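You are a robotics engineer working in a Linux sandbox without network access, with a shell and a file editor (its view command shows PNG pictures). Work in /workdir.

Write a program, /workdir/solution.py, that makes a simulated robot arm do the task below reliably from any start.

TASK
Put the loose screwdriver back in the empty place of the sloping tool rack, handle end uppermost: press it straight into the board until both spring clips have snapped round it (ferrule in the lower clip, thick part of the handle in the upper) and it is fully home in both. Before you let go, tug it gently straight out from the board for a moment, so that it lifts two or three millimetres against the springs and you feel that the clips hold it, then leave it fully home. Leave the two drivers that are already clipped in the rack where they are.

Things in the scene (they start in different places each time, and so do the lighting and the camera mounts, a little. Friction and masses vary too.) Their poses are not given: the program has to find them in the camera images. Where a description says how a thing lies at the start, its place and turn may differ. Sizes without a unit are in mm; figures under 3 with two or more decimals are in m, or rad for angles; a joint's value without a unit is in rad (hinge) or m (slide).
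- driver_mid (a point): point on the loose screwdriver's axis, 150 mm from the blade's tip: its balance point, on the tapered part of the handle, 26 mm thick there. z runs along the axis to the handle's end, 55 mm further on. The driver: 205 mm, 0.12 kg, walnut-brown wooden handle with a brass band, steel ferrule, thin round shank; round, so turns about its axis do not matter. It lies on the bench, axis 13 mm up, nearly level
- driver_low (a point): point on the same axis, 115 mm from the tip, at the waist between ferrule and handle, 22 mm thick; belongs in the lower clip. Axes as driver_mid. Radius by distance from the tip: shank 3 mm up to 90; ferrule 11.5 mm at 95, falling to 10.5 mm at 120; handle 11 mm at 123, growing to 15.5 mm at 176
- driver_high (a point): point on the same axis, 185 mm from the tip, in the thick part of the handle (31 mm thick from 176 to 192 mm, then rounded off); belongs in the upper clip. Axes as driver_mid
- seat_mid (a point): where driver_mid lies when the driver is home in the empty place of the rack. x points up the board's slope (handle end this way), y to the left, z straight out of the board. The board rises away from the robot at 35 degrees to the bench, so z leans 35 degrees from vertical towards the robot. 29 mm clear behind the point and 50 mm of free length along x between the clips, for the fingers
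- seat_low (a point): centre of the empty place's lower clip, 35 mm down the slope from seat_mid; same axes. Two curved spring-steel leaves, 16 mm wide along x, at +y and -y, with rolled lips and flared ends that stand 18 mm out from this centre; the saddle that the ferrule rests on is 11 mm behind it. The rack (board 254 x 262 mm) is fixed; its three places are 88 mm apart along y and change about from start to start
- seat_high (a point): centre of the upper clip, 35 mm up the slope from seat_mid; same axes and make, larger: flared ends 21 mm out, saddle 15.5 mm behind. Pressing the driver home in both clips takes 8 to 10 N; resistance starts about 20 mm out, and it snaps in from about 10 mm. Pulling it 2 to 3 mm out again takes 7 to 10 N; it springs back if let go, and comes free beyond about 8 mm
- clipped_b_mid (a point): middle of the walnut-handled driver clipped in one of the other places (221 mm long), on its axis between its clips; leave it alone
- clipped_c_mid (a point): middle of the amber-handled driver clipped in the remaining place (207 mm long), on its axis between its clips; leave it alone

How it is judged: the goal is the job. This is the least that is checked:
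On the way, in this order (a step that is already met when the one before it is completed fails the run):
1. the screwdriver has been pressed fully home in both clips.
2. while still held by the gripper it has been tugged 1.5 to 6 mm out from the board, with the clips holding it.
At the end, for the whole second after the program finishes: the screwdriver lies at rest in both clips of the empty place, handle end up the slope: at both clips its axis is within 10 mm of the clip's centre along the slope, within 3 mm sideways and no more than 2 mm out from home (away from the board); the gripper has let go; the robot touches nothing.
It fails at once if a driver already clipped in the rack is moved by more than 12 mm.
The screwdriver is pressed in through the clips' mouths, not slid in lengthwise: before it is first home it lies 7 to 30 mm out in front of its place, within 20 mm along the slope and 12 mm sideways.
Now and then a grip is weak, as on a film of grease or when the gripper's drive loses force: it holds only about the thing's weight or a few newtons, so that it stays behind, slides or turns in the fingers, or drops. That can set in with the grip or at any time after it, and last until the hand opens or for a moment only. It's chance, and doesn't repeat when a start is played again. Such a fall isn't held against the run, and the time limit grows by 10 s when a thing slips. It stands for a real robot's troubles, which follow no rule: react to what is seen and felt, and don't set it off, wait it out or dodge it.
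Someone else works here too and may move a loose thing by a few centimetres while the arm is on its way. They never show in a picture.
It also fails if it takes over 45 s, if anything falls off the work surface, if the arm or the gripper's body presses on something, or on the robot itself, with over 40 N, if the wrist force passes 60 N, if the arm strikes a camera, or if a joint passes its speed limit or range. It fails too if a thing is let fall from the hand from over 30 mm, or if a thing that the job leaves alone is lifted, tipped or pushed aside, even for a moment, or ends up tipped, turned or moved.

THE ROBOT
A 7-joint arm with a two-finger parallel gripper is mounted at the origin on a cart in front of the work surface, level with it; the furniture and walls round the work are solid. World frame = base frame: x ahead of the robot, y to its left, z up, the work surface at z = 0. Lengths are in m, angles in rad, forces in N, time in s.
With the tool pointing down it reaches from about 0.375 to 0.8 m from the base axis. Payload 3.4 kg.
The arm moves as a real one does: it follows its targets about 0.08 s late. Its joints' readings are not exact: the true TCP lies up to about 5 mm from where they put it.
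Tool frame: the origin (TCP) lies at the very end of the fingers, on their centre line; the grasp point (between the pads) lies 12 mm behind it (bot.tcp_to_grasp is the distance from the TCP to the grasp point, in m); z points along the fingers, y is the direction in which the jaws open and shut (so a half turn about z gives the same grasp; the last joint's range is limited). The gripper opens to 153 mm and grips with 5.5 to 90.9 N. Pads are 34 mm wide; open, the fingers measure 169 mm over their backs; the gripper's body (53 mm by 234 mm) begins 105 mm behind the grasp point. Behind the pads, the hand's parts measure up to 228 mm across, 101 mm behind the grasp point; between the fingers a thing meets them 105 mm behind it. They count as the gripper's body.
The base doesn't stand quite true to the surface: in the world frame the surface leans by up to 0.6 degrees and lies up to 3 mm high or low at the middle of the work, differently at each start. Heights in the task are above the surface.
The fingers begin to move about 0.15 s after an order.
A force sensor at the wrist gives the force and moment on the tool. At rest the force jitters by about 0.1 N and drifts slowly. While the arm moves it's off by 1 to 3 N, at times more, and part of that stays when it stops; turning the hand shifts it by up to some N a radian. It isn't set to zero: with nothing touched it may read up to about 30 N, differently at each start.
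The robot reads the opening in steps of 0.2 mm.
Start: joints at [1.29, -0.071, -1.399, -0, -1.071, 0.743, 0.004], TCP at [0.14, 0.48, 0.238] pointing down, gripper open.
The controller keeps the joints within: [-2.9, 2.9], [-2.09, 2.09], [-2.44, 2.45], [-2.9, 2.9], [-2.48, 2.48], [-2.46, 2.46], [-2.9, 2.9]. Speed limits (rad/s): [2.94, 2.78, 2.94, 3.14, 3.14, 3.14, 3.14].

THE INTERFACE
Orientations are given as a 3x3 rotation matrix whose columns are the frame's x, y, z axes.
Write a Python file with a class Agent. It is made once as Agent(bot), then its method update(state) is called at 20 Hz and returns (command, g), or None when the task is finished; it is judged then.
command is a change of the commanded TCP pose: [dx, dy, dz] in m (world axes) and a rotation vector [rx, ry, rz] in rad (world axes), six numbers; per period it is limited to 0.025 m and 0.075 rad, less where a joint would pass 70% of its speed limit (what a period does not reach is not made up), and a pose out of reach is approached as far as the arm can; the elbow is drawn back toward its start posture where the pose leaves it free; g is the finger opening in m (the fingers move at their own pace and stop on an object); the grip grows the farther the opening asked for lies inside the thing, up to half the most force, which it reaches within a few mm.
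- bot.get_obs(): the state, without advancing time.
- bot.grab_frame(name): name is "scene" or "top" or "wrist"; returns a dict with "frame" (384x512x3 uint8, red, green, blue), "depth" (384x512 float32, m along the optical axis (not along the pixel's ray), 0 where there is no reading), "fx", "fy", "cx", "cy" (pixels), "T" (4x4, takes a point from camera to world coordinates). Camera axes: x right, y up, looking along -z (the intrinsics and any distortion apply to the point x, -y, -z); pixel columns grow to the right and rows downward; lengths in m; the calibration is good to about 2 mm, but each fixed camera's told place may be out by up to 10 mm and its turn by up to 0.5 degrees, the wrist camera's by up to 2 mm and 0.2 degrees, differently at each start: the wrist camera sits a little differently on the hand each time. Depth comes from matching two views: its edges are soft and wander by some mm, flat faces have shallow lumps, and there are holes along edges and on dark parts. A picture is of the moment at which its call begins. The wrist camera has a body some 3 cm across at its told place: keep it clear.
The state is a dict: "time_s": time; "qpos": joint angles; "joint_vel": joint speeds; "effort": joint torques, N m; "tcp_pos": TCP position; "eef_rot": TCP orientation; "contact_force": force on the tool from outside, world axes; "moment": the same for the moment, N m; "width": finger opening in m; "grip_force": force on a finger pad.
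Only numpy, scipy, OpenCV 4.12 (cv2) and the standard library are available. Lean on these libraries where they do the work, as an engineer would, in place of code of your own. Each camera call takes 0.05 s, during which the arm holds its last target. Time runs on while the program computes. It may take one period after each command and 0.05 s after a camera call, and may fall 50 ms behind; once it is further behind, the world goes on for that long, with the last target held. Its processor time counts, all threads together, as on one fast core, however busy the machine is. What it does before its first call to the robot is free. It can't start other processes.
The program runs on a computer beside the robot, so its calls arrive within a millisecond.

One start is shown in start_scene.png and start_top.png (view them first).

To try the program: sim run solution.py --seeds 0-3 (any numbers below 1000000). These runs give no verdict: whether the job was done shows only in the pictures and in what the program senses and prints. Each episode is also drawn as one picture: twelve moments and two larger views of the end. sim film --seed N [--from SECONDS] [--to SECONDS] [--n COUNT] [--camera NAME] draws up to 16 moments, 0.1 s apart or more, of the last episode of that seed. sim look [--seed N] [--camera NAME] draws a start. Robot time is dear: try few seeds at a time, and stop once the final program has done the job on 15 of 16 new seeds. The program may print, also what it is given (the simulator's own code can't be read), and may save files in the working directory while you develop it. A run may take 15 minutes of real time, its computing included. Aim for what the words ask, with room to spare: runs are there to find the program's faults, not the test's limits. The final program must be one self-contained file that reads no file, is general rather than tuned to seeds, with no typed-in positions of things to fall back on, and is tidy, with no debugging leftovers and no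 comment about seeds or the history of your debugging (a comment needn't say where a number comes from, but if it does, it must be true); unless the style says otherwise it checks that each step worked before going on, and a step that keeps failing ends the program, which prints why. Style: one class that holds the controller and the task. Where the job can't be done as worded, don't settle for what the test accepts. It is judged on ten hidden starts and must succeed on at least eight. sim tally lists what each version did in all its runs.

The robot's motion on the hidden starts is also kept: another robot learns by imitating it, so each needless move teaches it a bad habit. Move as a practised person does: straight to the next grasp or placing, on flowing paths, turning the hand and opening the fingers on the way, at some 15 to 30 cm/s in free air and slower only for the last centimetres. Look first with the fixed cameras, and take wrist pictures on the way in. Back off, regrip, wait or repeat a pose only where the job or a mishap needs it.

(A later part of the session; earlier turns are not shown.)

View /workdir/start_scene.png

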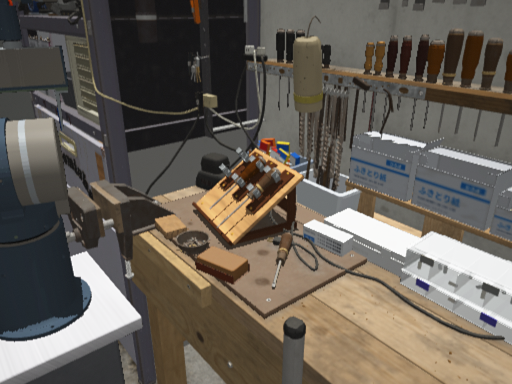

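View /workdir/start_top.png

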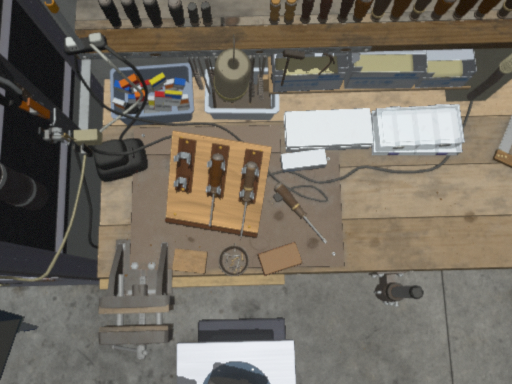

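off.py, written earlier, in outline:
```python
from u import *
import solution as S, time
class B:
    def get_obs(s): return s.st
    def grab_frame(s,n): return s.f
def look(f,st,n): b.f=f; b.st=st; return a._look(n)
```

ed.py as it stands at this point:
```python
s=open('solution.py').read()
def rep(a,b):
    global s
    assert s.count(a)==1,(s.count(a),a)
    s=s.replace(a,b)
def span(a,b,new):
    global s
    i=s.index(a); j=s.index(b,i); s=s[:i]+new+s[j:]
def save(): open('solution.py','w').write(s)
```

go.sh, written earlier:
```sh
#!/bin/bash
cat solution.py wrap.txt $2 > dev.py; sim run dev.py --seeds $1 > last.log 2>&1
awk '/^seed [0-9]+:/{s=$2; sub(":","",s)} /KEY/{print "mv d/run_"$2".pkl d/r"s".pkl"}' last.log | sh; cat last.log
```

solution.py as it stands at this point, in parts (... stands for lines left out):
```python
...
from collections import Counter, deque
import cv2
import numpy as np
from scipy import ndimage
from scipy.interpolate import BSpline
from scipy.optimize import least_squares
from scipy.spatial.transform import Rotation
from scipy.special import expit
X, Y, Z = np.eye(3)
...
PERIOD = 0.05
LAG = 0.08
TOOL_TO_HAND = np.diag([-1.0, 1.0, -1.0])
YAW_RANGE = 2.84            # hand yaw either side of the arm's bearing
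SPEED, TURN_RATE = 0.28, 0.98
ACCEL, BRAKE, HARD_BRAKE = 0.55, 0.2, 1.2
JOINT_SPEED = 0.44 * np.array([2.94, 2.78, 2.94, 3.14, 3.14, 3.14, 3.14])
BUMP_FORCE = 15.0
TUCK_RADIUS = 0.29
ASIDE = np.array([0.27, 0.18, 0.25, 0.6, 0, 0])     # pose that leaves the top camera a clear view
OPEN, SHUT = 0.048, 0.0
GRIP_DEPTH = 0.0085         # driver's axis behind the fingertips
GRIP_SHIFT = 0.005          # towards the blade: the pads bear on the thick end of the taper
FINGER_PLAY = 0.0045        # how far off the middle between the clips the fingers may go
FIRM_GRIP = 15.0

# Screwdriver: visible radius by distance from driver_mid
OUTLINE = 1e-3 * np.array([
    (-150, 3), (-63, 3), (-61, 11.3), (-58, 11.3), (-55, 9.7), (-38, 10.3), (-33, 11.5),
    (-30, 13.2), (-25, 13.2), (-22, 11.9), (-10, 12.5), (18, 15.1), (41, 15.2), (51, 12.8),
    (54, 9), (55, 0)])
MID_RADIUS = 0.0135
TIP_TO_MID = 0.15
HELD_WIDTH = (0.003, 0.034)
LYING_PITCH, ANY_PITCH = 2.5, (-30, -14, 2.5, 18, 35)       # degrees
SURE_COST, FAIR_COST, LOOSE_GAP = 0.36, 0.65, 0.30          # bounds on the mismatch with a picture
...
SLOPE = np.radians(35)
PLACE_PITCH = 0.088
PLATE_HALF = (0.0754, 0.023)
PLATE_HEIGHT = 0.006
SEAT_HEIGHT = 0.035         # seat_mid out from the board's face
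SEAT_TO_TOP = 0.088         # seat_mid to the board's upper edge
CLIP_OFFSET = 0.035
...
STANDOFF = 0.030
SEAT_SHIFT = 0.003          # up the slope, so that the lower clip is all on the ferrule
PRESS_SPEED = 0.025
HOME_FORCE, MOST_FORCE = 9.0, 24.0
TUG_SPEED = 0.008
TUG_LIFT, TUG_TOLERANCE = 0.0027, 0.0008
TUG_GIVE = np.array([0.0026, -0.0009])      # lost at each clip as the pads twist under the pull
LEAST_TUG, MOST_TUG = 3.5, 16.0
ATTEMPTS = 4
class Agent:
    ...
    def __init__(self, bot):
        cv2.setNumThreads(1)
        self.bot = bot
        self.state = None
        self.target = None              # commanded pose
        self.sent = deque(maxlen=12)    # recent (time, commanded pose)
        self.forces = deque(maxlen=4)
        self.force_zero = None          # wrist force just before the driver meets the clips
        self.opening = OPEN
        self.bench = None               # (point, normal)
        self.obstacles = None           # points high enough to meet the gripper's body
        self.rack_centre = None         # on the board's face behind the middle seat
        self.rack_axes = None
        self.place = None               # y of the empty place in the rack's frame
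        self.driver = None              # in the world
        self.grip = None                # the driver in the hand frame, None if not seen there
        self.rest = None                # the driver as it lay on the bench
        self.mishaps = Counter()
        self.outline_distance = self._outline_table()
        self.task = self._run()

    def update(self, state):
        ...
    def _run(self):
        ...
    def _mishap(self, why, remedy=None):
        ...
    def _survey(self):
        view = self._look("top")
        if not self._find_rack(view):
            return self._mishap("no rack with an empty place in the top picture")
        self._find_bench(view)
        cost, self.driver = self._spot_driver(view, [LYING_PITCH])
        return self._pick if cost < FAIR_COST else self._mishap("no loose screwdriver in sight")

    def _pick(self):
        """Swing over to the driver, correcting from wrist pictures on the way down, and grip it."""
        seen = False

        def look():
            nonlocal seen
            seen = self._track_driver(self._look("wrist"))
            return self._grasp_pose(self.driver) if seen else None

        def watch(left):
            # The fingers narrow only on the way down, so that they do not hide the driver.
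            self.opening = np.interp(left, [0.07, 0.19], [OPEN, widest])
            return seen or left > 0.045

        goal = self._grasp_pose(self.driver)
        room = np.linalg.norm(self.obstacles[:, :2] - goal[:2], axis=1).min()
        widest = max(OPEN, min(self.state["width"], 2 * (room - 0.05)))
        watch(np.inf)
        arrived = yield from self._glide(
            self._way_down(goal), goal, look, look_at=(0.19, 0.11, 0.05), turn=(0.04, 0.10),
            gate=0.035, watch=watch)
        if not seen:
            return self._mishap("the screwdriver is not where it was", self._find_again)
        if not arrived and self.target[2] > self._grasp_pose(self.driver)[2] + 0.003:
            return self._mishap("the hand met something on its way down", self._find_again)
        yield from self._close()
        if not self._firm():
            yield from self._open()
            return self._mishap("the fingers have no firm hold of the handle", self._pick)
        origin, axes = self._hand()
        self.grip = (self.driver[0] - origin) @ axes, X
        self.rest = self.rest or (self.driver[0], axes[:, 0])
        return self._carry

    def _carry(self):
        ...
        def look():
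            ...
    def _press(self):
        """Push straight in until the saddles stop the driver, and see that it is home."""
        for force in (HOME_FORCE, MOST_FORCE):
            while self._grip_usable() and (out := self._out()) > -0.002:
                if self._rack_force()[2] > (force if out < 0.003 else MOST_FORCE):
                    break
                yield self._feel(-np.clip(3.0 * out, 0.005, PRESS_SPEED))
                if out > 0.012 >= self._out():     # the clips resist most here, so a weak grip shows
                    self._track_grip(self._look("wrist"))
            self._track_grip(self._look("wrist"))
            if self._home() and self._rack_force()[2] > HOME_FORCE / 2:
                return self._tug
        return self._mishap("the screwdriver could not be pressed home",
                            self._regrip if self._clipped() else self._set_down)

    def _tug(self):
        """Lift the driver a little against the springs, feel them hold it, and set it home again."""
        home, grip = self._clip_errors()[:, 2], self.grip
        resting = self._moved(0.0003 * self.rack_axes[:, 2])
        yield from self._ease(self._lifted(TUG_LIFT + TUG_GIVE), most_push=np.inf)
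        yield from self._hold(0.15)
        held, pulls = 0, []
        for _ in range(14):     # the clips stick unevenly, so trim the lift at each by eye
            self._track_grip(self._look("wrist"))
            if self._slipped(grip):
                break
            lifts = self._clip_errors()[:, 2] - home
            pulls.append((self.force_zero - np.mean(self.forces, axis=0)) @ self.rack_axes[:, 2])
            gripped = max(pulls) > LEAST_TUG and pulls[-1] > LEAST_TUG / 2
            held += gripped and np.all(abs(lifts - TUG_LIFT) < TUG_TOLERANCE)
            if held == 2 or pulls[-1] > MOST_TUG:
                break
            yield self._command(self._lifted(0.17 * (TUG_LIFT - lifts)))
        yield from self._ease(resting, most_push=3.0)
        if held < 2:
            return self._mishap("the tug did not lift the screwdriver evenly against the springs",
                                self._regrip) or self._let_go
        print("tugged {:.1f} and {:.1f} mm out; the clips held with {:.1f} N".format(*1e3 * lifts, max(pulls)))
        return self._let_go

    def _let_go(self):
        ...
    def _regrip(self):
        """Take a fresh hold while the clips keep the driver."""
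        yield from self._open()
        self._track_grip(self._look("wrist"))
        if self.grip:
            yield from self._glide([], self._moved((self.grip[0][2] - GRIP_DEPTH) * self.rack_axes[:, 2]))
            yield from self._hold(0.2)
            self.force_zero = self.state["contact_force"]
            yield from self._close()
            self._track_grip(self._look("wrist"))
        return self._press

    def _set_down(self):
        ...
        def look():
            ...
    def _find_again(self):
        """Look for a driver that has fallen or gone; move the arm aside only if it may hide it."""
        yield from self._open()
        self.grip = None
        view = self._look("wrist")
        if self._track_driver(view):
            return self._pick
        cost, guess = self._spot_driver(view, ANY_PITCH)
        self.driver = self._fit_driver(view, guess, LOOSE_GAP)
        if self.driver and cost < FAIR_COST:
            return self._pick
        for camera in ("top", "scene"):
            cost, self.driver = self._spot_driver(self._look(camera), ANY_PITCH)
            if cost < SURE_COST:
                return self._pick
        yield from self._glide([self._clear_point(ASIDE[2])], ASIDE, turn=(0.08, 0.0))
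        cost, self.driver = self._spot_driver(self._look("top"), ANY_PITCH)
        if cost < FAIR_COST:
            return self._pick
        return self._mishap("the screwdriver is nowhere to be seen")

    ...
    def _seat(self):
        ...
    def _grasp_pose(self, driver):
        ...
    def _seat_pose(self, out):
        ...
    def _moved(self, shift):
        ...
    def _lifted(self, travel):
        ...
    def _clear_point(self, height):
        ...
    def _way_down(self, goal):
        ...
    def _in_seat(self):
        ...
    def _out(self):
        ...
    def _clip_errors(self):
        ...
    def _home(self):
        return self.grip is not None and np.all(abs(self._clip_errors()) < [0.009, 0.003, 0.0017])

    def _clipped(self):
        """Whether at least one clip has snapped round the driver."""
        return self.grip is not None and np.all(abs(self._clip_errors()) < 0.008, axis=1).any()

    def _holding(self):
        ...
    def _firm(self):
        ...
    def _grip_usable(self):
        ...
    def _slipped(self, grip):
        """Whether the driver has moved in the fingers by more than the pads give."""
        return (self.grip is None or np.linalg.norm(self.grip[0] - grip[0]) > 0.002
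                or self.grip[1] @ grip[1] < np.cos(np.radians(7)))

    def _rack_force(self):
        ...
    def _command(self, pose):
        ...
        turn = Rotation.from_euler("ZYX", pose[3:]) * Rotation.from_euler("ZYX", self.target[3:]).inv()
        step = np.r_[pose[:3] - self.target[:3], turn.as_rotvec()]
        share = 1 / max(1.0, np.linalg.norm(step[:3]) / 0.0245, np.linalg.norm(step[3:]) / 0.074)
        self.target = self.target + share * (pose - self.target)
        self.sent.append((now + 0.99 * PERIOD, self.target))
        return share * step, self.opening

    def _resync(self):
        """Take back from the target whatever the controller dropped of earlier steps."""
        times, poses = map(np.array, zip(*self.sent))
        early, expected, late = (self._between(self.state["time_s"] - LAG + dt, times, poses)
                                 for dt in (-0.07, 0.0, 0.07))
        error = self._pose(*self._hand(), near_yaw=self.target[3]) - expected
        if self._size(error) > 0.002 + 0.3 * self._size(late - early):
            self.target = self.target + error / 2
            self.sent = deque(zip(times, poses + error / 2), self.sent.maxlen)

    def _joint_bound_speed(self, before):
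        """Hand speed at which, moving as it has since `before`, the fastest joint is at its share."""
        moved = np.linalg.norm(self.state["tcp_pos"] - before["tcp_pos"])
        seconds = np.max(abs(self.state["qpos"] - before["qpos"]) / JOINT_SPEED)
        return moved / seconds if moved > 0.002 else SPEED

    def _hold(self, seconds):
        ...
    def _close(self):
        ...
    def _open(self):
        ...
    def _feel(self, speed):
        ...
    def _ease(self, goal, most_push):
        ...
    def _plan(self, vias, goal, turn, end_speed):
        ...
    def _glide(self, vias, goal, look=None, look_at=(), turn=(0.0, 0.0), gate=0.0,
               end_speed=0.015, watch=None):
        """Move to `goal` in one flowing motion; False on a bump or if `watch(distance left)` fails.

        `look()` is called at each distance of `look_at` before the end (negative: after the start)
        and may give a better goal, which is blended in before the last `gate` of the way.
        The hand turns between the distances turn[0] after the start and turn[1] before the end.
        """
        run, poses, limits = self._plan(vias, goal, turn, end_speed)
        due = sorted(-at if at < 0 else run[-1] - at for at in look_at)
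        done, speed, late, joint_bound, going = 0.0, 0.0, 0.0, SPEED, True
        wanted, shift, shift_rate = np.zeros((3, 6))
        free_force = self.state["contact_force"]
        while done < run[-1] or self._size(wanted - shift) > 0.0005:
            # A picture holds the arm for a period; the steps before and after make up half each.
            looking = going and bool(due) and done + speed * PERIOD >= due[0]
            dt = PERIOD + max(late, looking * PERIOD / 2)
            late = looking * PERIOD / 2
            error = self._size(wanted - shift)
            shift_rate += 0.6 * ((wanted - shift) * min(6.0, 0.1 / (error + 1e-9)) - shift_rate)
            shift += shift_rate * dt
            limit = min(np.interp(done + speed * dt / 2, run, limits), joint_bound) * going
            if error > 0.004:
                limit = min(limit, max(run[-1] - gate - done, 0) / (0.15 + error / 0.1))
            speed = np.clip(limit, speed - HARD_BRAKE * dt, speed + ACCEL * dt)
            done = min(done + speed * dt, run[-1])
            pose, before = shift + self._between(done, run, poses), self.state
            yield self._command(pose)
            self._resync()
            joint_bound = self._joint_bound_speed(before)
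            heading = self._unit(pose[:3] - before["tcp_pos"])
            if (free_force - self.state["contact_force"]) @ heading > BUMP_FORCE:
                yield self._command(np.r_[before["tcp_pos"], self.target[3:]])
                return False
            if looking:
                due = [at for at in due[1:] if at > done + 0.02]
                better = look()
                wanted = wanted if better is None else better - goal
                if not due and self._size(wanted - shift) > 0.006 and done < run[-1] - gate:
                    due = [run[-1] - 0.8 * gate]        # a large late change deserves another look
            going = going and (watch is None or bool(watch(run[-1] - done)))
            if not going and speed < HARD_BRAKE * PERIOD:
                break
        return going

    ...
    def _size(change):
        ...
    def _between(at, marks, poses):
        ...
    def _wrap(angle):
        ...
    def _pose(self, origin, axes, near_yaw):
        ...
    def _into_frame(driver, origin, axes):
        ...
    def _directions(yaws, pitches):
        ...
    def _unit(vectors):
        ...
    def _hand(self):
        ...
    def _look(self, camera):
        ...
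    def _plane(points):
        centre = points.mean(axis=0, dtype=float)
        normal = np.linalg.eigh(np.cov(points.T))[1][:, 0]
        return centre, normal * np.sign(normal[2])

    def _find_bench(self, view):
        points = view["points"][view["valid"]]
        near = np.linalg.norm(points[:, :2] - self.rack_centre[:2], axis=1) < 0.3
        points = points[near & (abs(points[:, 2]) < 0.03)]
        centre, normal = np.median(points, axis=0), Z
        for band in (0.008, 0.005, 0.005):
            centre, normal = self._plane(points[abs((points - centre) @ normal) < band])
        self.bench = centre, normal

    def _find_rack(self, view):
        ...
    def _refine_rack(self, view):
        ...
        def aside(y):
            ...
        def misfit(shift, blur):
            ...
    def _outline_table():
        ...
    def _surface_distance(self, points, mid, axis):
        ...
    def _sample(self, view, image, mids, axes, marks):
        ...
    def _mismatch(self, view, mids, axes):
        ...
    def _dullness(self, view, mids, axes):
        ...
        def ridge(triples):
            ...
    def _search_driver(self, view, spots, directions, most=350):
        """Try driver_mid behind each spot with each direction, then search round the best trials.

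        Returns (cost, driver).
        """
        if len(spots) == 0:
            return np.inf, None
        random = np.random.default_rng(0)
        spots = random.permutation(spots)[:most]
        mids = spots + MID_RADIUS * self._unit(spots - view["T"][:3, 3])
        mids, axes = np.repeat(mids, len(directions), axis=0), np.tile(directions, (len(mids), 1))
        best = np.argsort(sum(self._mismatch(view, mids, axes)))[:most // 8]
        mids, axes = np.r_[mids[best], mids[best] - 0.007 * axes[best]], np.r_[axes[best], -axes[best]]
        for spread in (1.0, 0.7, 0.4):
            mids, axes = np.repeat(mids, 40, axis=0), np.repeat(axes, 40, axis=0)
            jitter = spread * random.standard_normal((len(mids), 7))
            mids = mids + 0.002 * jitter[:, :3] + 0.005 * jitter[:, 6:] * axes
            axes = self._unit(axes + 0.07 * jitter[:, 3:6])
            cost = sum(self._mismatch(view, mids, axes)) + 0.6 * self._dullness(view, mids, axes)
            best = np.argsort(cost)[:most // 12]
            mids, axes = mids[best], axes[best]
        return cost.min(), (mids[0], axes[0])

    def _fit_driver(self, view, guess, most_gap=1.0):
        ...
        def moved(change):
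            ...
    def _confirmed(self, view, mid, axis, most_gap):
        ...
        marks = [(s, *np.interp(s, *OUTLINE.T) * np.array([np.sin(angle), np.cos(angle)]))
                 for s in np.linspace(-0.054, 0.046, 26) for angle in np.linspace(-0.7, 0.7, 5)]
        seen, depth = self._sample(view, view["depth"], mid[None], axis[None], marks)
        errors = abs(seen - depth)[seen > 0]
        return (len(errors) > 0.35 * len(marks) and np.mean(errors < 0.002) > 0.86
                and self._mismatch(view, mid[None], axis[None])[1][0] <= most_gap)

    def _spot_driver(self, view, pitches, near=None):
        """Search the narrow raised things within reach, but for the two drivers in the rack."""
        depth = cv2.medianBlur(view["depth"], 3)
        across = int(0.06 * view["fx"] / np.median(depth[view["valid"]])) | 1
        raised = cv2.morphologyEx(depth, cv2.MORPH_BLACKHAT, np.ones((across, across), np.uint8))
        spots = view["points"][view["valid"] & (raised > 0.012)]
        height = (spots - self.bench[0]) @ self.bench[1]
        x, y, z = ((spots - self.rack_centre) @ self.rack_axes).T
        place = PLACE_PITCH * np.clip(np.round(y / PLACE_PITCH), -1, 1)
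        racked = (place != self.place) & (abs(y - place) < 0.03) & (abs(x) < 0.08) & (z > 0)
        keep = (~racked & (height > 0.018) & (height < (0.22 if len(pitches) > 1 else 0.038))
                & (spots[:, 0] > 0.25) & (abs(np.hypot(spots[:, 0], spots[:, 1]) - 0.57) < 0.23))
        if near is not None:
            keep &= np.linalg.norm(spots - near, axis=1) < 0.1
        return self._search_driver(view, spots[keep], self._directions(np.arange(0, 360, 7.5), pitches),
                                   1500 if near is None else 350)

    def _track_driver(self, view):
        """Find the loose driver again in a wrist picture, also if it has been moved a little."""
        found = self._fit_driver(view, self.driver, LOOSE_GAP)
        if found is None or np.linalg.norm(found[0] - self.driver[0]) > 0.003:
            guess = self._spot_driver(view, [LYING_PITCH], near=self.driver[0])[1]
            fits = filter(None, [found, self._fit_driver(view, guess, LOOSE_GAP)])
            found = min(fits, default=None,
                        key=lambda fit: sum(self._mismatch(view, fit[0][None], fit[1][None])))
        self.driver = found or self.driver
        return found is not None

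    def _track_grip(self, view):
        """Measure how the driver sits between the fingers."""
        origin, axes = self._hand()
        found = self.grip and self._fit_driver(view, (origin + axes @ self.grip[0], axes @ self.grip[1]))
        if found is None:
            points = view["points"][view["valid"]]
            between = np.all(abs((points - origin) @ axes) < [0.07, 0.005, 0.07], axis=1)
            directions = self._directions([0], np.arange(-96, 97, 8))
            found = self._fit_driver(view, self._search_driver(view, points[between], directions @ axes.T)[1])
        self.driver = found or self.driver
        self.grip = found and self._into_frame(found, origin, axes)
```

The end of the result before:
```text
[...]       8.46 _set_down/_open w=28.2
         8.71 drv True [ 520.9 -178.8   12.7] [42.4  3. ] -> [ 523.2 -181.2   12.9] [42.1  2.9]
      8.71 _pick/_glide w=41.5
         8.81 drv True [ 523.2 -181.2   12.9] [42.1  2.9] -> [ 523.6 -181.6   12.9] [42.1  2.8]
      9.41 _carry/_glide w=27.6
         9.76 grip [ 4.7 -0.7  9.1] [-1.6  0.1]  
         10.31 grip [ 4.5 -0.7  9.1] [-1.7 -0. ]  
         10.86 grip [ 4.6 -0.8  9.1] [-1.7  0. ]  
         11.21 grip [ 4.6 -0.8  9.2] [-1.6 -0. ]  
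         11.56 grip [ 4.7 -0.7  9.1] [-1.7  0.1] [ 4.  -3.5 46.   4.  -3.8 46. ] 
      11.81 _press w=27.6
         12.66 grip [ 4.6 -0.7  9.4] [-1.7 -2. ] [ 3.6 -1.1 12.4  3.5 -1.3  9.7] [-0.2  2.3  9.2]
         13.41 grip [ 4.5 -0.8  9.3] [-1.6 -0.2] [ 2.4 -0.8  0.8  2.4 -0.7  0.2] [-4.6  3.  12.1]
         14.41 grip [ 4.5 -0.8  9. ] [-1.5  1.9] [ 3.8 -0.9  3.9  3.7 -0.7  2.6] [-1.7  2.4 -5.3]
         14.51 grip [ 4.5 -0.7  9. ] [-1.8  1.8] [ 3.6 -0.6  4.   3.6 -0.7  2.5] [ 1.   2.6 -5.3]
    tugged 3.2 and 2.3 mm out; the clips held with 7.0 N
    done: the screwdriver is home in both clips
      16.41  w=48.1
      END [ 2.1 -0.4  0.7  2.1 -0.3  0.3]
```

```bash
cd /workdir; python3 -c "
from off import *
log,fr=pickle.load(open('d/r18.pkl','rb')); v=look(fr[0],fr[0]['st'],'top'); a._find_rack(v); a._find_bench(v); c,d0=a._spot_driver(v,[2.5]); o=[]
for f in fr[1:5]:
    v=look(f,f['st'],'wrist'); c,g=a._spot_driver(v,[2.5],d0[0]); print(f['st']['width'],c,sh(g),sh(a._fit_driver(v,g))); o.append(f['frame'][...,::-1])
print([f['cam'] for f in fr[:9]])
cv2.imwrite('a.png',grid(o,4))"
```

View /workdir/a.png

```text
0.15283 0.6105602 (array([ 471.47, -246.13,   11.42]), array([78.96,  6.52])) None
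0.139035 0.6588904 (array([ 501.29, -229.36,   12.88]), array([78.2,  5.2])) None
0.066495 0.71393275 (array([ 563.12, -157.61,   11.1 ]), array([118.33,   1.71])) None
0.04898 0.7101804 (array([ 563.15, -157.09,   11.67]), array([116.29,   2.87])) None
['top', 'wrist', 'wrist', 'wrist', 'wrist', 'wrist', 'wrist', 'wrist', 'wrist']
```

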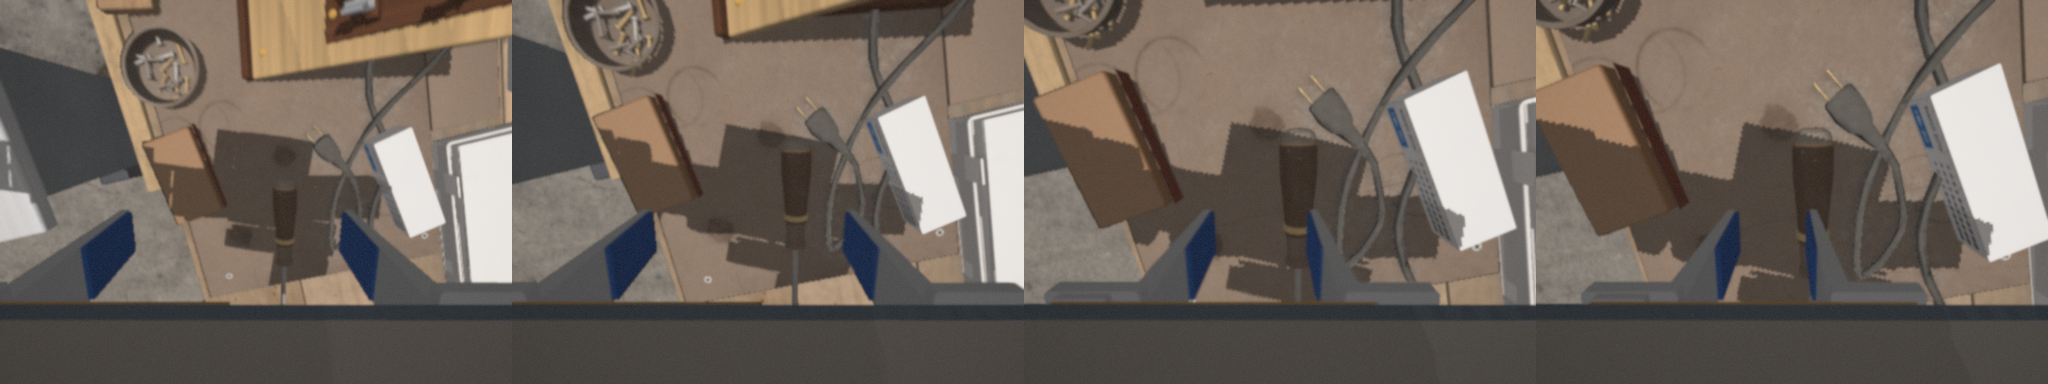

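```bash
cd /workdir; cat > e11.py <<'E'
from ed import *
span("    def _spot_driver","    def _track_driver",'''    def _spot_driver(self, view, pitches, near=None, bench=None):
        """Search the narrow raised things within reach, but for the two drivers in the rack.

        `near` (a point) or `bench` (the bench's plane in this picture) narrow the search.
        """
        across = int(0.06 * view["fx"] / np.median(view["depth"][view["valid"]])) | 1
        raised = cv2.morphologyEx(cv2.medianBlur(view["depth"], 3), cv2.MORPH_BLACKHAT,
                                  np.ones((across, across), np.uint8))
        spots = view["points"][view["valid"] & (raised > 0.012)]
        x, y, z = ((spots - self.rack_centre) @ self.rack_axes).T
        place = PLACE_PITCH * np.clip(np.round(y / PLACE_PITCH), -1, 1)
        keep = ~((place != self.place) & (abs(y - place) < 0.03) & (abs(x) < 0.08) & (z > 0))
        keep &= (spots[:, 0] > 0.25) & (abs(np.hypot(spots[:, 0], spots[:, 1]) - 0.57) < 0.23)
        keep &= (spots[:, 2] > -0.01) & (spots[:, 2] < 0.22)
        if bench is not None:
            keep &= abs((spots - bench[0]) @ bench[1] - 2 * MID_RADIUS) < 0.011
        if near is not None:
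            keep &= np.linalg.norm(spots - near, axis=1) < 0.09
        directions = self._directions(np.arange(0, 360, 7.5), pitches)
        return self._search_driver(view, spots[keep], directions, 1500 if near is None else 350)

''')
span("        self._find_bench(view)\n","    def _pick(self)",'''        if not self._aim_at(*self._spot_driver(view, [LYING_PITCH], bench=self._find_bench(view)), FAIR_COST):
            return self._mishap("no loose screwdriver in sight")
        return self._pick

''')
span("        for camera in (\"top\", \"scene\"):","        return self._mishap(\"the screwdriver is nowhere",'''        for camera in ("top", "scene"):
            if self._aim_at(*self._spot_driver(self._look(camera), ANY_PITCH), SURE_COST):
                return self._pick
        yield from self._glide([self._clear_point(ASIDE[2])], ASIDE, turn=(0.08, 0.0))
        if self._aim_at(*self._spot_driver(self._look("top"), ANY_PITCH), FAIR_COST):
            return self._pick
''')
rep("    def _track_driver",'''    def _aim_at(self, cost, driver, most_cost):
        """Accept a fixed camera's match. Its height is rough, so never aim below a lying driver's."""
        if cost < most_cost:
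            self.driver = np.r_[driver[0][:2], max(driver[0][2], MID_RADIUS)], driver[1]
        return cost < most_cost

    def _track_driver''')
rep("        self.bench = centre, normal","        return centre, normal")
rep("        self.bench = None               # (point, normal)\n","")
span("    def _resync(self):","        times, poses",'''    def _resync(self, finely):
        """Take back from the target whatever the controller dropped of earlier steps."""
''')
span("        if self._size(error) > 0.002 +","    def _joint_bound",'''        slack = 0.0005 if finely else 0.005 + 0.3 * self._size(late - early)
        if self._size(error) > slack:
            error *= 0.25 * (1 - slack / self._size(error))
            self.target = self.target + error
            self.sent = deque(zip(times, poses + error), self.sent.maxlen)

''')
rep("self._resync()","self._resync(finely=done > max(run[-1] - 0.03, 0.03))")
span("            while self._grip_usable() and (out :=","                if out > 0.012",'''            while self._grip_usable() and (out := self._out()) > max(-0.002, self.grip[0][2] - FINGER_ROOM):
                nearest = min(out, self._clip_errors()[:, 2].min() + 0.002)
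                if self._rack_force()[2] > (force if out < 0.003 else MOST_FORCE):
                    break
                yield self._feel(-np.clip(3.0 * nearest, 0.005, PRESS_SPEED))
''')
rep("FIRM_GRIP =","FINGER_ROOM = 0.024         # and how far behind the seat\nFIRM_GRIP =")
rep("9.0, 24.0","9.0, 28.0")
rep("np.linalg.norm(self.grip[0] - grip[0]) > 0.002","grip[0][2] - self.grip[0][2] > 0.002")
rep('''        yield from self._ease(resting, most_push=3.0)
''','''        if self.grip:           # a slide in the fingers may have shifted the driver along the clips
            along = self._in_seat()[0][0]
            resting[:3] += (np.clip(along, -0.006, 0.006) - along) * self.rack_axes[:, 0]
        yield from self._ease(resting, most_push=3.0)
''')
rep("[0.009, 0.003, 0.0017]","[0.0095, 0.003, 0.0017]")
rep("np.all(abs(self._clip_errors()) < 0.008, axis=1)","np.all(abs(self._clip_errors()) < [0.0095, 0.006, 0.008], axis=1)")
rep("        found = self.grip and self._fit_driver(view, (origin + axes @ self.grip[0], axes @ self.grip[1]))\n",
"        mid, axis = self.grip or self._into_frame(self.driver, origin, axes)\n        found = self._fit_driver(view, (origin + axes @ mid, axes @ axis))\n")
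save()
E
python3 e11.py; python3 -c "
from off import *
log,fr=pickle.load(open('d/r18.pkl','rb')); v=look(fr[0],fr[0]['st'],'top'); a._find_rack(v); c,d0=a._spot_driver(v,[2.5],bench=a._find_bench(v)); o=[]
for f in fr[1:5]:
    a.driver=d0; v=look(f,f['st'],'wrist'); t=T(); print(a._track_driver(v),sh(a.driver),T()-t)
cf=a._confirmed
def c2(v,m,ax,g): print('   ',sh(a._into_frame((m,ax),*a._hand())),cf(v,m,ax,g)); return cf(v,m,ax,g)
a._confirmed=c2
f=[f for f in fr if abs(f['st']['time_s']-13.55)<.02][0]; v=look(f,f['st'],'wrist'); a.grip=(np.array([.0006,-.001,.0274]),a._directions([0],[-13])[0]); a._track_grip(v)
import glob
n=k=0;a._confirmed=cf
for fn in glob.glob('d/r1?.pkl'):
  for f in pickle.load(open(fn,'rb'))[1]:
    if f['ph'] and ('carry' in f['ph'] or 'press' in f['ph']):
        a.grip=(np.array([0,0,.06]),S.X); a._track_grip(look(f,f['st'],'wrist')); n+=1; k+=a.grip is not None
print('blind in-hand search',k,n)
"
```

```text
True (array([ 478.84, -208.93,   17.34]), array([77.93,  3.01])) 0.16007781999999993
True (array([ 508.87, -192.8 ,   17.92]), array([78.16,  3.15])) 0.17682068699999998
True (array([ 508.64, -193.1 ,   18.05]), array([78.26,  3.04])) 0.1918425159999999
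True (array([ 508.61, -192.74,   18.12]), array([78.16,  2.86])) 0.18994472400000006
    (array([ 6.64, -1.04,  7.61]), array([177.75,   6.86])) False
blind in-hand search 82 86
```

```bash
cd /workdir; cat > e12.py <<'E'
from ed import *
rep("""        mids, axes = np.r_[mids[best], mids[best] - 0.007 * axes[best]], np.r_[axes[best], -axes[best]]
""","""        back = best[(axes[best] @ directions.T).min(axis=1) < -0.9]     # depth alone can mistake the ends
        mids, axes = np.r_[mids[best], mids[back] - 0.007 * axes[back]], np.r_[axes[best], -axes[back]]
""")
rep("""            yield from self._close()
            self._track_grip""","""            yield from self._close()
            self.grip = self._into_frame(self.driver, *self._hand())
            self._track_grip""")
save()
E
python3 e12.py
mk(){ echo "PH,COND,DW,DUR,SPOOF=$2" | cat f.txt - > $1; }
off(){ cat >> $1 <<E
class Agent(Agent):
    def _grasp_pose(s,d):
        if s.rest is None: d=(d[0]+$2*d[1],d[1])
        return super()._grasp_pose(d)
    def _grip_usable(s):
        if s.mishaps or (s.t0 and s.state['time_s']>s.t0+.5): return super()._grip_usable()
        return s.grip is not None
E
}
mk f6.txt "'carry',lambda s:s.target[2]>.17,.0011,99,1"; off f6.txt 0.03
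mk f7.txt "'carry',lambda s:s.target[2]>.17,.0008,99,1"; off f7.txt -0.035
mk f8.txt "'carry',lambda s:np.linalg.norm(s.target[:3]-s._seat())<.1,.008,.3,0"
F='rack True\|_close\|_hold\|drawn\|KEY\|_let_go\|_tug\|printed\|^1 run'
./go.sh 23 f6.txt | grep -v "$F"; ./go.sh 24 f7.txt | grep -v "$F"; ./go.sh 25 f8.txt | grep -v "$F"
```

```text
seed 23: ran (22.66 s, 0.11 s of it while the program computed)
  peaks (forces smoothed over 0.04 s; joint_speed as a share of its limit): {'wrist_N': 53.98, 'joint_speed': 0.62}; upsets: ['driver was moved 27 mm at 3.1 s']
      0.00 _pick/_glide w=152.8
         3.06 drv True [ 537.9 -219.7   18.7] [111.4   0.3] -> [ 542.5 -211.6   22. ] [111.6   2. ]
         3.36 drv True [ 542.5 -211.6   22. ] [111.6   2. ] -> [ 563.2 -195.9   21.9] [111.6   2.2]
         3.76 drv True [ 563.2 -195.9   21.9] [111.6   2.2] -> [ 562.8 -195.6   21.6] [111.8   2.1]
      4.76 _carry/_glide w=29.9
         5.11 grip [-24.5  -0.7   7.5] [-0.8  0. ]  
      FAULT 5.6083 [ 555.6 -163.   153.8]
         5.71 grip [-24.8  -0.6   7.5] [-0.9  0.2]  
    6.2 s: the screwdriver slipped or caught on the way
         6.21 grip None  
      6.21 _set_down/_glide w=31.0
         7.26 grip None  
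         7.76 grip None  
      10.01 _set_down/_open w=31.0
         10.26 drv True [ 562.8 -195.6   21.6] [111.8   2. ] -> [ 577.9 -165.6   21.3] [76.   2.6]
      10.26 _pick/_glide w=43.2
         10.71 drv True [ 577.9 -165.6   21.3] [76.   2.6] -> [ 578.4 -165.3   21.4] [75.9  2.5]
         11.56 drv True [ 578.4 -165.3   21.4] [75.9  2.5] -> [ 577.7 -166.    21.6] [76.   2.3]
         11.91 drv True [ 577.7 -166.    21.6] [76.   2.3] -> [ 577.7 -165.5   21.3] [76.3  2.4]
      12.91 _carry/_glide w=27.3
         13.26 grip [ 4.7 -0.7  7.8] [-1.1  0.2]  
         13.86 grip [ 4.6 -0.9  7.7] [-1.   0.4]  
         14.91 grip [ 4.8 -0.8  7.8] [-1.   0.1]  
         15.46 grip [ 4.8 -0.8  7.8] [-1.1  0.2]  
         15.81 grip [ 5.  -0.8  7.8] [-1.   0.1] [ 3.8 -2.  44.4  3.8 -2.  44.3] 
      16.06 _press w=27.3
         16.91 grip [ 4.6 -0.8  8.1] [-1.1 -2.2] [ 3.6  0.3 12.8  3.6  0.3 10.1] [0.7 0.1 6.6]
         17.81 grip [ 4.7 -0.8  8. ] [-0.9 -0.4] [ 2.7  0.   0.1  2.7  0.3 -0.5] [-2.1 -0.7 13.3]
         18.81 grip [ 4.7 -0.8  7.4] [-1.3  3.9] [ 3.4  0.2  1.4  3.4 -0.1  2.6] [-0.2 -0.7 -9.2]
         18.91 grip [ 4.7 -0.7  7.4] [-1.3  3.9] [ 3.3  0.2  1.4  3.3 -0.   2.5] [ 1.7 -0.7 -8.8]
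         19.01 grip [ 4.7 -0.7  7.4] [-1.3  3.9] [3.2 0.3 1.7 3.2 0.1 2.6] [ 1.5 -0.8 -9.6]
         19.11 grip [ 4.8 -0.8  7.4] [-1.4  3.7] [ 3.2  0.3  2.2  3.2 -0.   2.6] [ 0.2 -1.1 -8. ]
         19.21 grip [ 4.7 -0.8  7.5] [-1.2  3. ] [3.2 0.2 2.9 3.2 0.2 2.1] [ 0.3 -0.8 -5.6]
    tugged 2.7 and 2.6 mm out; the clips held with 10.1 N
    done: the screwdriver is home in both clips
      21.31  w=48.1
      END [ 2.1  0.1  0.5  2.1  0.5 -0.1]
seed 24: ran (21.6 s, 0.1 s of it while the program computed)
  peaks (forces smoothed over 0.04 s; joint_speed as a share of its limit): {'wrist_N': 15.9, 'joint_speed': 0.58}; upsets: ['driver was moved 35 mm at 2.9 s']
      0.00 _pick/_glide w=152.8
         2.90 drv True [546.1 -93.7  13.5] [79.8  5. ] -> [ 520.8 -118.7   15.6] [80.5  3.5]
         3.25 drv True [ 520.8 -118.7   15.6] [80.5  3.5] -> [ 520.6 -119.5   15.5] [80.3  3.6]
         3.60 drv True [ 520.6 -119.5   15.5] [80.3  3.6] -> [ 520.4 -120.1   15.5] [80.3  3.3]
      4.65 _carry/_glide w=22.8
         5.00 grip [39.9  0.8  7.3] [-0.3 -0.4]  
      FAULT 5.5 [ 515.8 -130.   154.6]
         6.00 grip [39.4  0.8  4.8] [-0.5 -6.5]  
    6.3 s: the screwdriver slipped or caught on the way
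         6.30 grip [39.3  0.7  3.6] [-0.5 -9.3]  
      6.30 _set_down/_glide w=23.7
         7.80 grip [38.7  0.6  1.5] [ -0.9 -14.4]  
         8.15 grip [36.3  0.5 -4.7] [ -1.4 -30.5]  
         8.60 grip [36.1  0.5 -4.7] [ -1.5 -30.8]  
      9.65 _set_down/_open w=23.7
         9.95 drv True [ 520.4 -120.1   15.5] [80.3  3.3] -> [ 522.  -114.5   15.5] [79.8  3.5]
      9.95 _pick/_glide w=44.3
         10.15 drv True [ 522.  -114.5   15.5] [79.8  3.5] -> [ 522.1 -114.4   15.5] [79.8  3.4]
         10.70 drv True [ 522.1 -114.4   15.5] [79.8  3.4] -> [ 522.2 -114.2   15.6] [80.   3.4]
         11.15 drv True [ 522.2 -114.2   15.6] [80.   3.4] -> [ 522.2 -113.8   15.4] [80.1  3.6]
      12.15 _carry/_glide w=27.6
         12.50 grip [5.1 0.9 7.5] [0.  0.2]  
         13.40 grip [5.1 0.9 7.6] [-0.   0.1]  
         14.20 grip [5.1 1.  7.7] [-0.1  0.1]  
         14.65 grip [5.2 0.9 7.6] [-0.1 -0. ]  
         15.00 grip [5.  0.8 7.6] [0.  0.1] [ 4.5 -2.3 47.7  4.5 -2.3 47.9] 
      15.25 _press w=27.6
         16.10 grip [4.9 0.9 8.1] [-0.5 -2.7] [ 3.3  0.7 12.8  3.2  0.1  9.5] [ 0.6 -1.8  5.7]
         16.95 grip [5.  0.9 7.9] [-0.1 -0.5] [ 2.7  0.1  0.4  2.7 -0.  -0.3] [-3.3 -2.  15.3]
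         17.95 grip [4.9 0.8 7.1] [0.4 3.4] [ 3.6 -0.1  1.7  3.6  0.4  2.3] [-0.1 -1.4 -7.1]
         18.05 grip [5.  0.9 7.1] [0.3 3.2] [ 3.7 -0.   1.8  3.7  0.4  2.2] [ 1.1 -1.2 -6.3]
         18.15 grip [5.  0.9 7.3] [0.2 2.6] [3.3 0.1 2.5 3.3 0.4 2. ] [ 0.7 -1.4 -6. ]
         18.25 grip [5.  0.9 7.3] [0.3 2.5] [3.3 0.  2.9 3.3 0.4 2.1] [-0.4 -1.6 -5.1]
    tugged 2.6 and 2.4 mm out; the clips held with 7.6 N
    done: the screwdriver is home in both clips
      20.25  w=48.1
      END [2.5 0.2 0.3 2.5 0.  0.1]
seed 25: stopped at 30.24 s: the force at the wrist passed 60 N (30.24 s, 1.48 s of it while the program computed)
  peaks (forces smoothed over 0.04 s; joint_speed as a share of its limit): {'wrist_N': 62.62, 'joint_speed': 0.62}
      0.00 _pick/_glide w=152.8
         2.84 drv True [ 510.8 -131.9   13.5] [93.9  0.3] -> [ 519.6 -128.7   16.7] [94.1  2.7]
         3.19 drv True [ 519.6 -128.7   16.7] [94.1  2.7] -> [ 519.5 -129.9   16.8] [94.2  2.7]
         3.54 drv True [ 519.5 -129.9   16.8] [94.2  2.7] -> [ 519.7 -130.7   16.7] [94.   2.9]
      4.54 _carry/_glide w=27.3
         4.89 grip [5.1 0.7 7.6] [ 0.3 -0. ]  
         5.49 grip [4.9 0.6 7.6] [ 0.2 -0. ]  
         6.64 grip [5.  0.6 7.6] [0.2 0. ]  
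      FAULT 6.8417 [548.6  28.  219.3]
    7.1 s: the screwdriver slipped or caught on the way
      7.14 _find_again/_open w=34.9
         7.34 drv False [540.8   9.1 229.3] [11.4 29.4] -> [540.8   9.1 229.3] [11.4 29.4]
      7.34 _find_again/_glide w=40.1
      10.41 _pick/_glide w=48.1
         11.86 drv True [384.7  42.2  13.5] [-14.7   0.5] -> [393.9  52.1  16.9] [-13.5   3.3]
         12.21 drv True [393.9  52.1  16.9] [-13.5   3.3] -> [394.5  51.4  16.7] [-14.1   3.4]
         12.56 drv True [394.5  51.4  16.7] [-14.1   3.4] -> [394.4  50.9  16.5] [-13.9   3.4]
      13.56 _carry/_glide w=32.7
    13.9 s: the screwdriver slipped or caught on the way
         13.91 grip [3.3 3.5 7.6] [-2.1 -0.4]  
      13.91 _set_down/_glide w=31.6
         16.41 grip [3.7 3.6 7.5] [-1.9 -0.4]  
         16.81 grip [3.5 3.7 7.5] [-2.1 -0.3]  
      17.46 _set_down/_open w=31.8
         17.71 drv True [ 519.7 -130.7   16.7] [94.   2.9] -> [ 511.6 -131.5   16.9] [92.7  2.7]
      17.71 _pick/_glide w=43.7
         17.81 drv True [ 511.6 -131.5   16.9] [92.7  2.7] -> [ 513.2 -131.4   16.9] [92.4  2.8]
      18.41 _carry/_glide w=32.6
         18.76 grip [4.1 3.6 8.1] [-2.1 -0.2]  
         19.41 grip [4.  3.5 8.2] [-2.  -0.2]  
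         20.46 grip [3.7 3.5 8.2] [-1.9 -0.1]  
         21.01 grip [4.  3.6 8.2] [-2.  -0.2]  
         21.36 grip [4.  3.5 8.2] [-2.1 -0.4] [ 3.3 -2.6 47.8  3.3 -2.6 47.5] 
      21.61 _press w=32.1
         22.26 grip [4.  4.5 5.9] [-1.8  0. ] [ 5.9  1.  15.3  5.8  1.3 16. ] [-3.2  0.7 32.6]
         22.31 grip [4.  4.6 5.4] [-1.9 -0.8] [ 5.8  1.1 14.3  5.8  1.3 13.9] [-0.1 -0.5 29.9]
    22.3 s: the screwdriver could not be pressed home
         22.36 grip [3.9 4.5 5.3] [-1.4  0.2] [ 5.4  0.4 12.9  5.4  1.3 13.7] [-4.6  1.1 30.5]
      22.26 _set_down/_glide w=33.6
    22.9 s: the screwdriver could not be laid down
         22.91 grip None  [ 7.8 18.2 15.5]
    23.6 s: the screwdriver could not be laid down
         23.56 grip [3.9 3.3 0.2] [-1.3 -1.5] [  5.3 -10.4  20.5   5.2  -7.8  18.8] [10.  11.3  8.5]
      26.51 _set_down/_open w=7.1
         26.86 drv False [ 519.7 -130.7   16.7] [94.   2.9] -> [ 519.7 -130.7   16.7] [94.   2.9]
      26.86 _find_again/_open w=41.4
         26.96 drv False [ 519.7 -130.7   16.7] [94.   2.9] -> [ 519.7 -130.7   16.7] [94.   2.9]
      26.96 _pick/_glide w=47.3
         28.93 drv True [355.8 -37.   16.3] [150.2   2.1] -> [356.  -36.2  16.9] [150.2   2.2]
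         29.23 drv True [356.  -36.2  16.9] [150.2   2.2] -> [354.9 -35.7  16.8] [150.4   2.3]
         29.58 drv True [354.9 -35.7  16.8] [150.4   2.3] -> [355.1 -35.8  16.4] [150.7   2. ]
    29.9 s: the hand met something on its way down
      29.88 _find_again/_open w=48.1
         29.93 drv True [355.1 -35.8  16.4] [150.7   2. ] -> [355.1 -35.9  16.4] [150.6   2.2]
      29.93 _pick/_glide w=48.1
         30.03 drv True [355.1 -35.9  16.4] [150.6   2.2] -> [355.  -35.9  16.4] [150.5   2.2]
mv: cannot stat 'd/run_646842.pkl': No such file or directory
```

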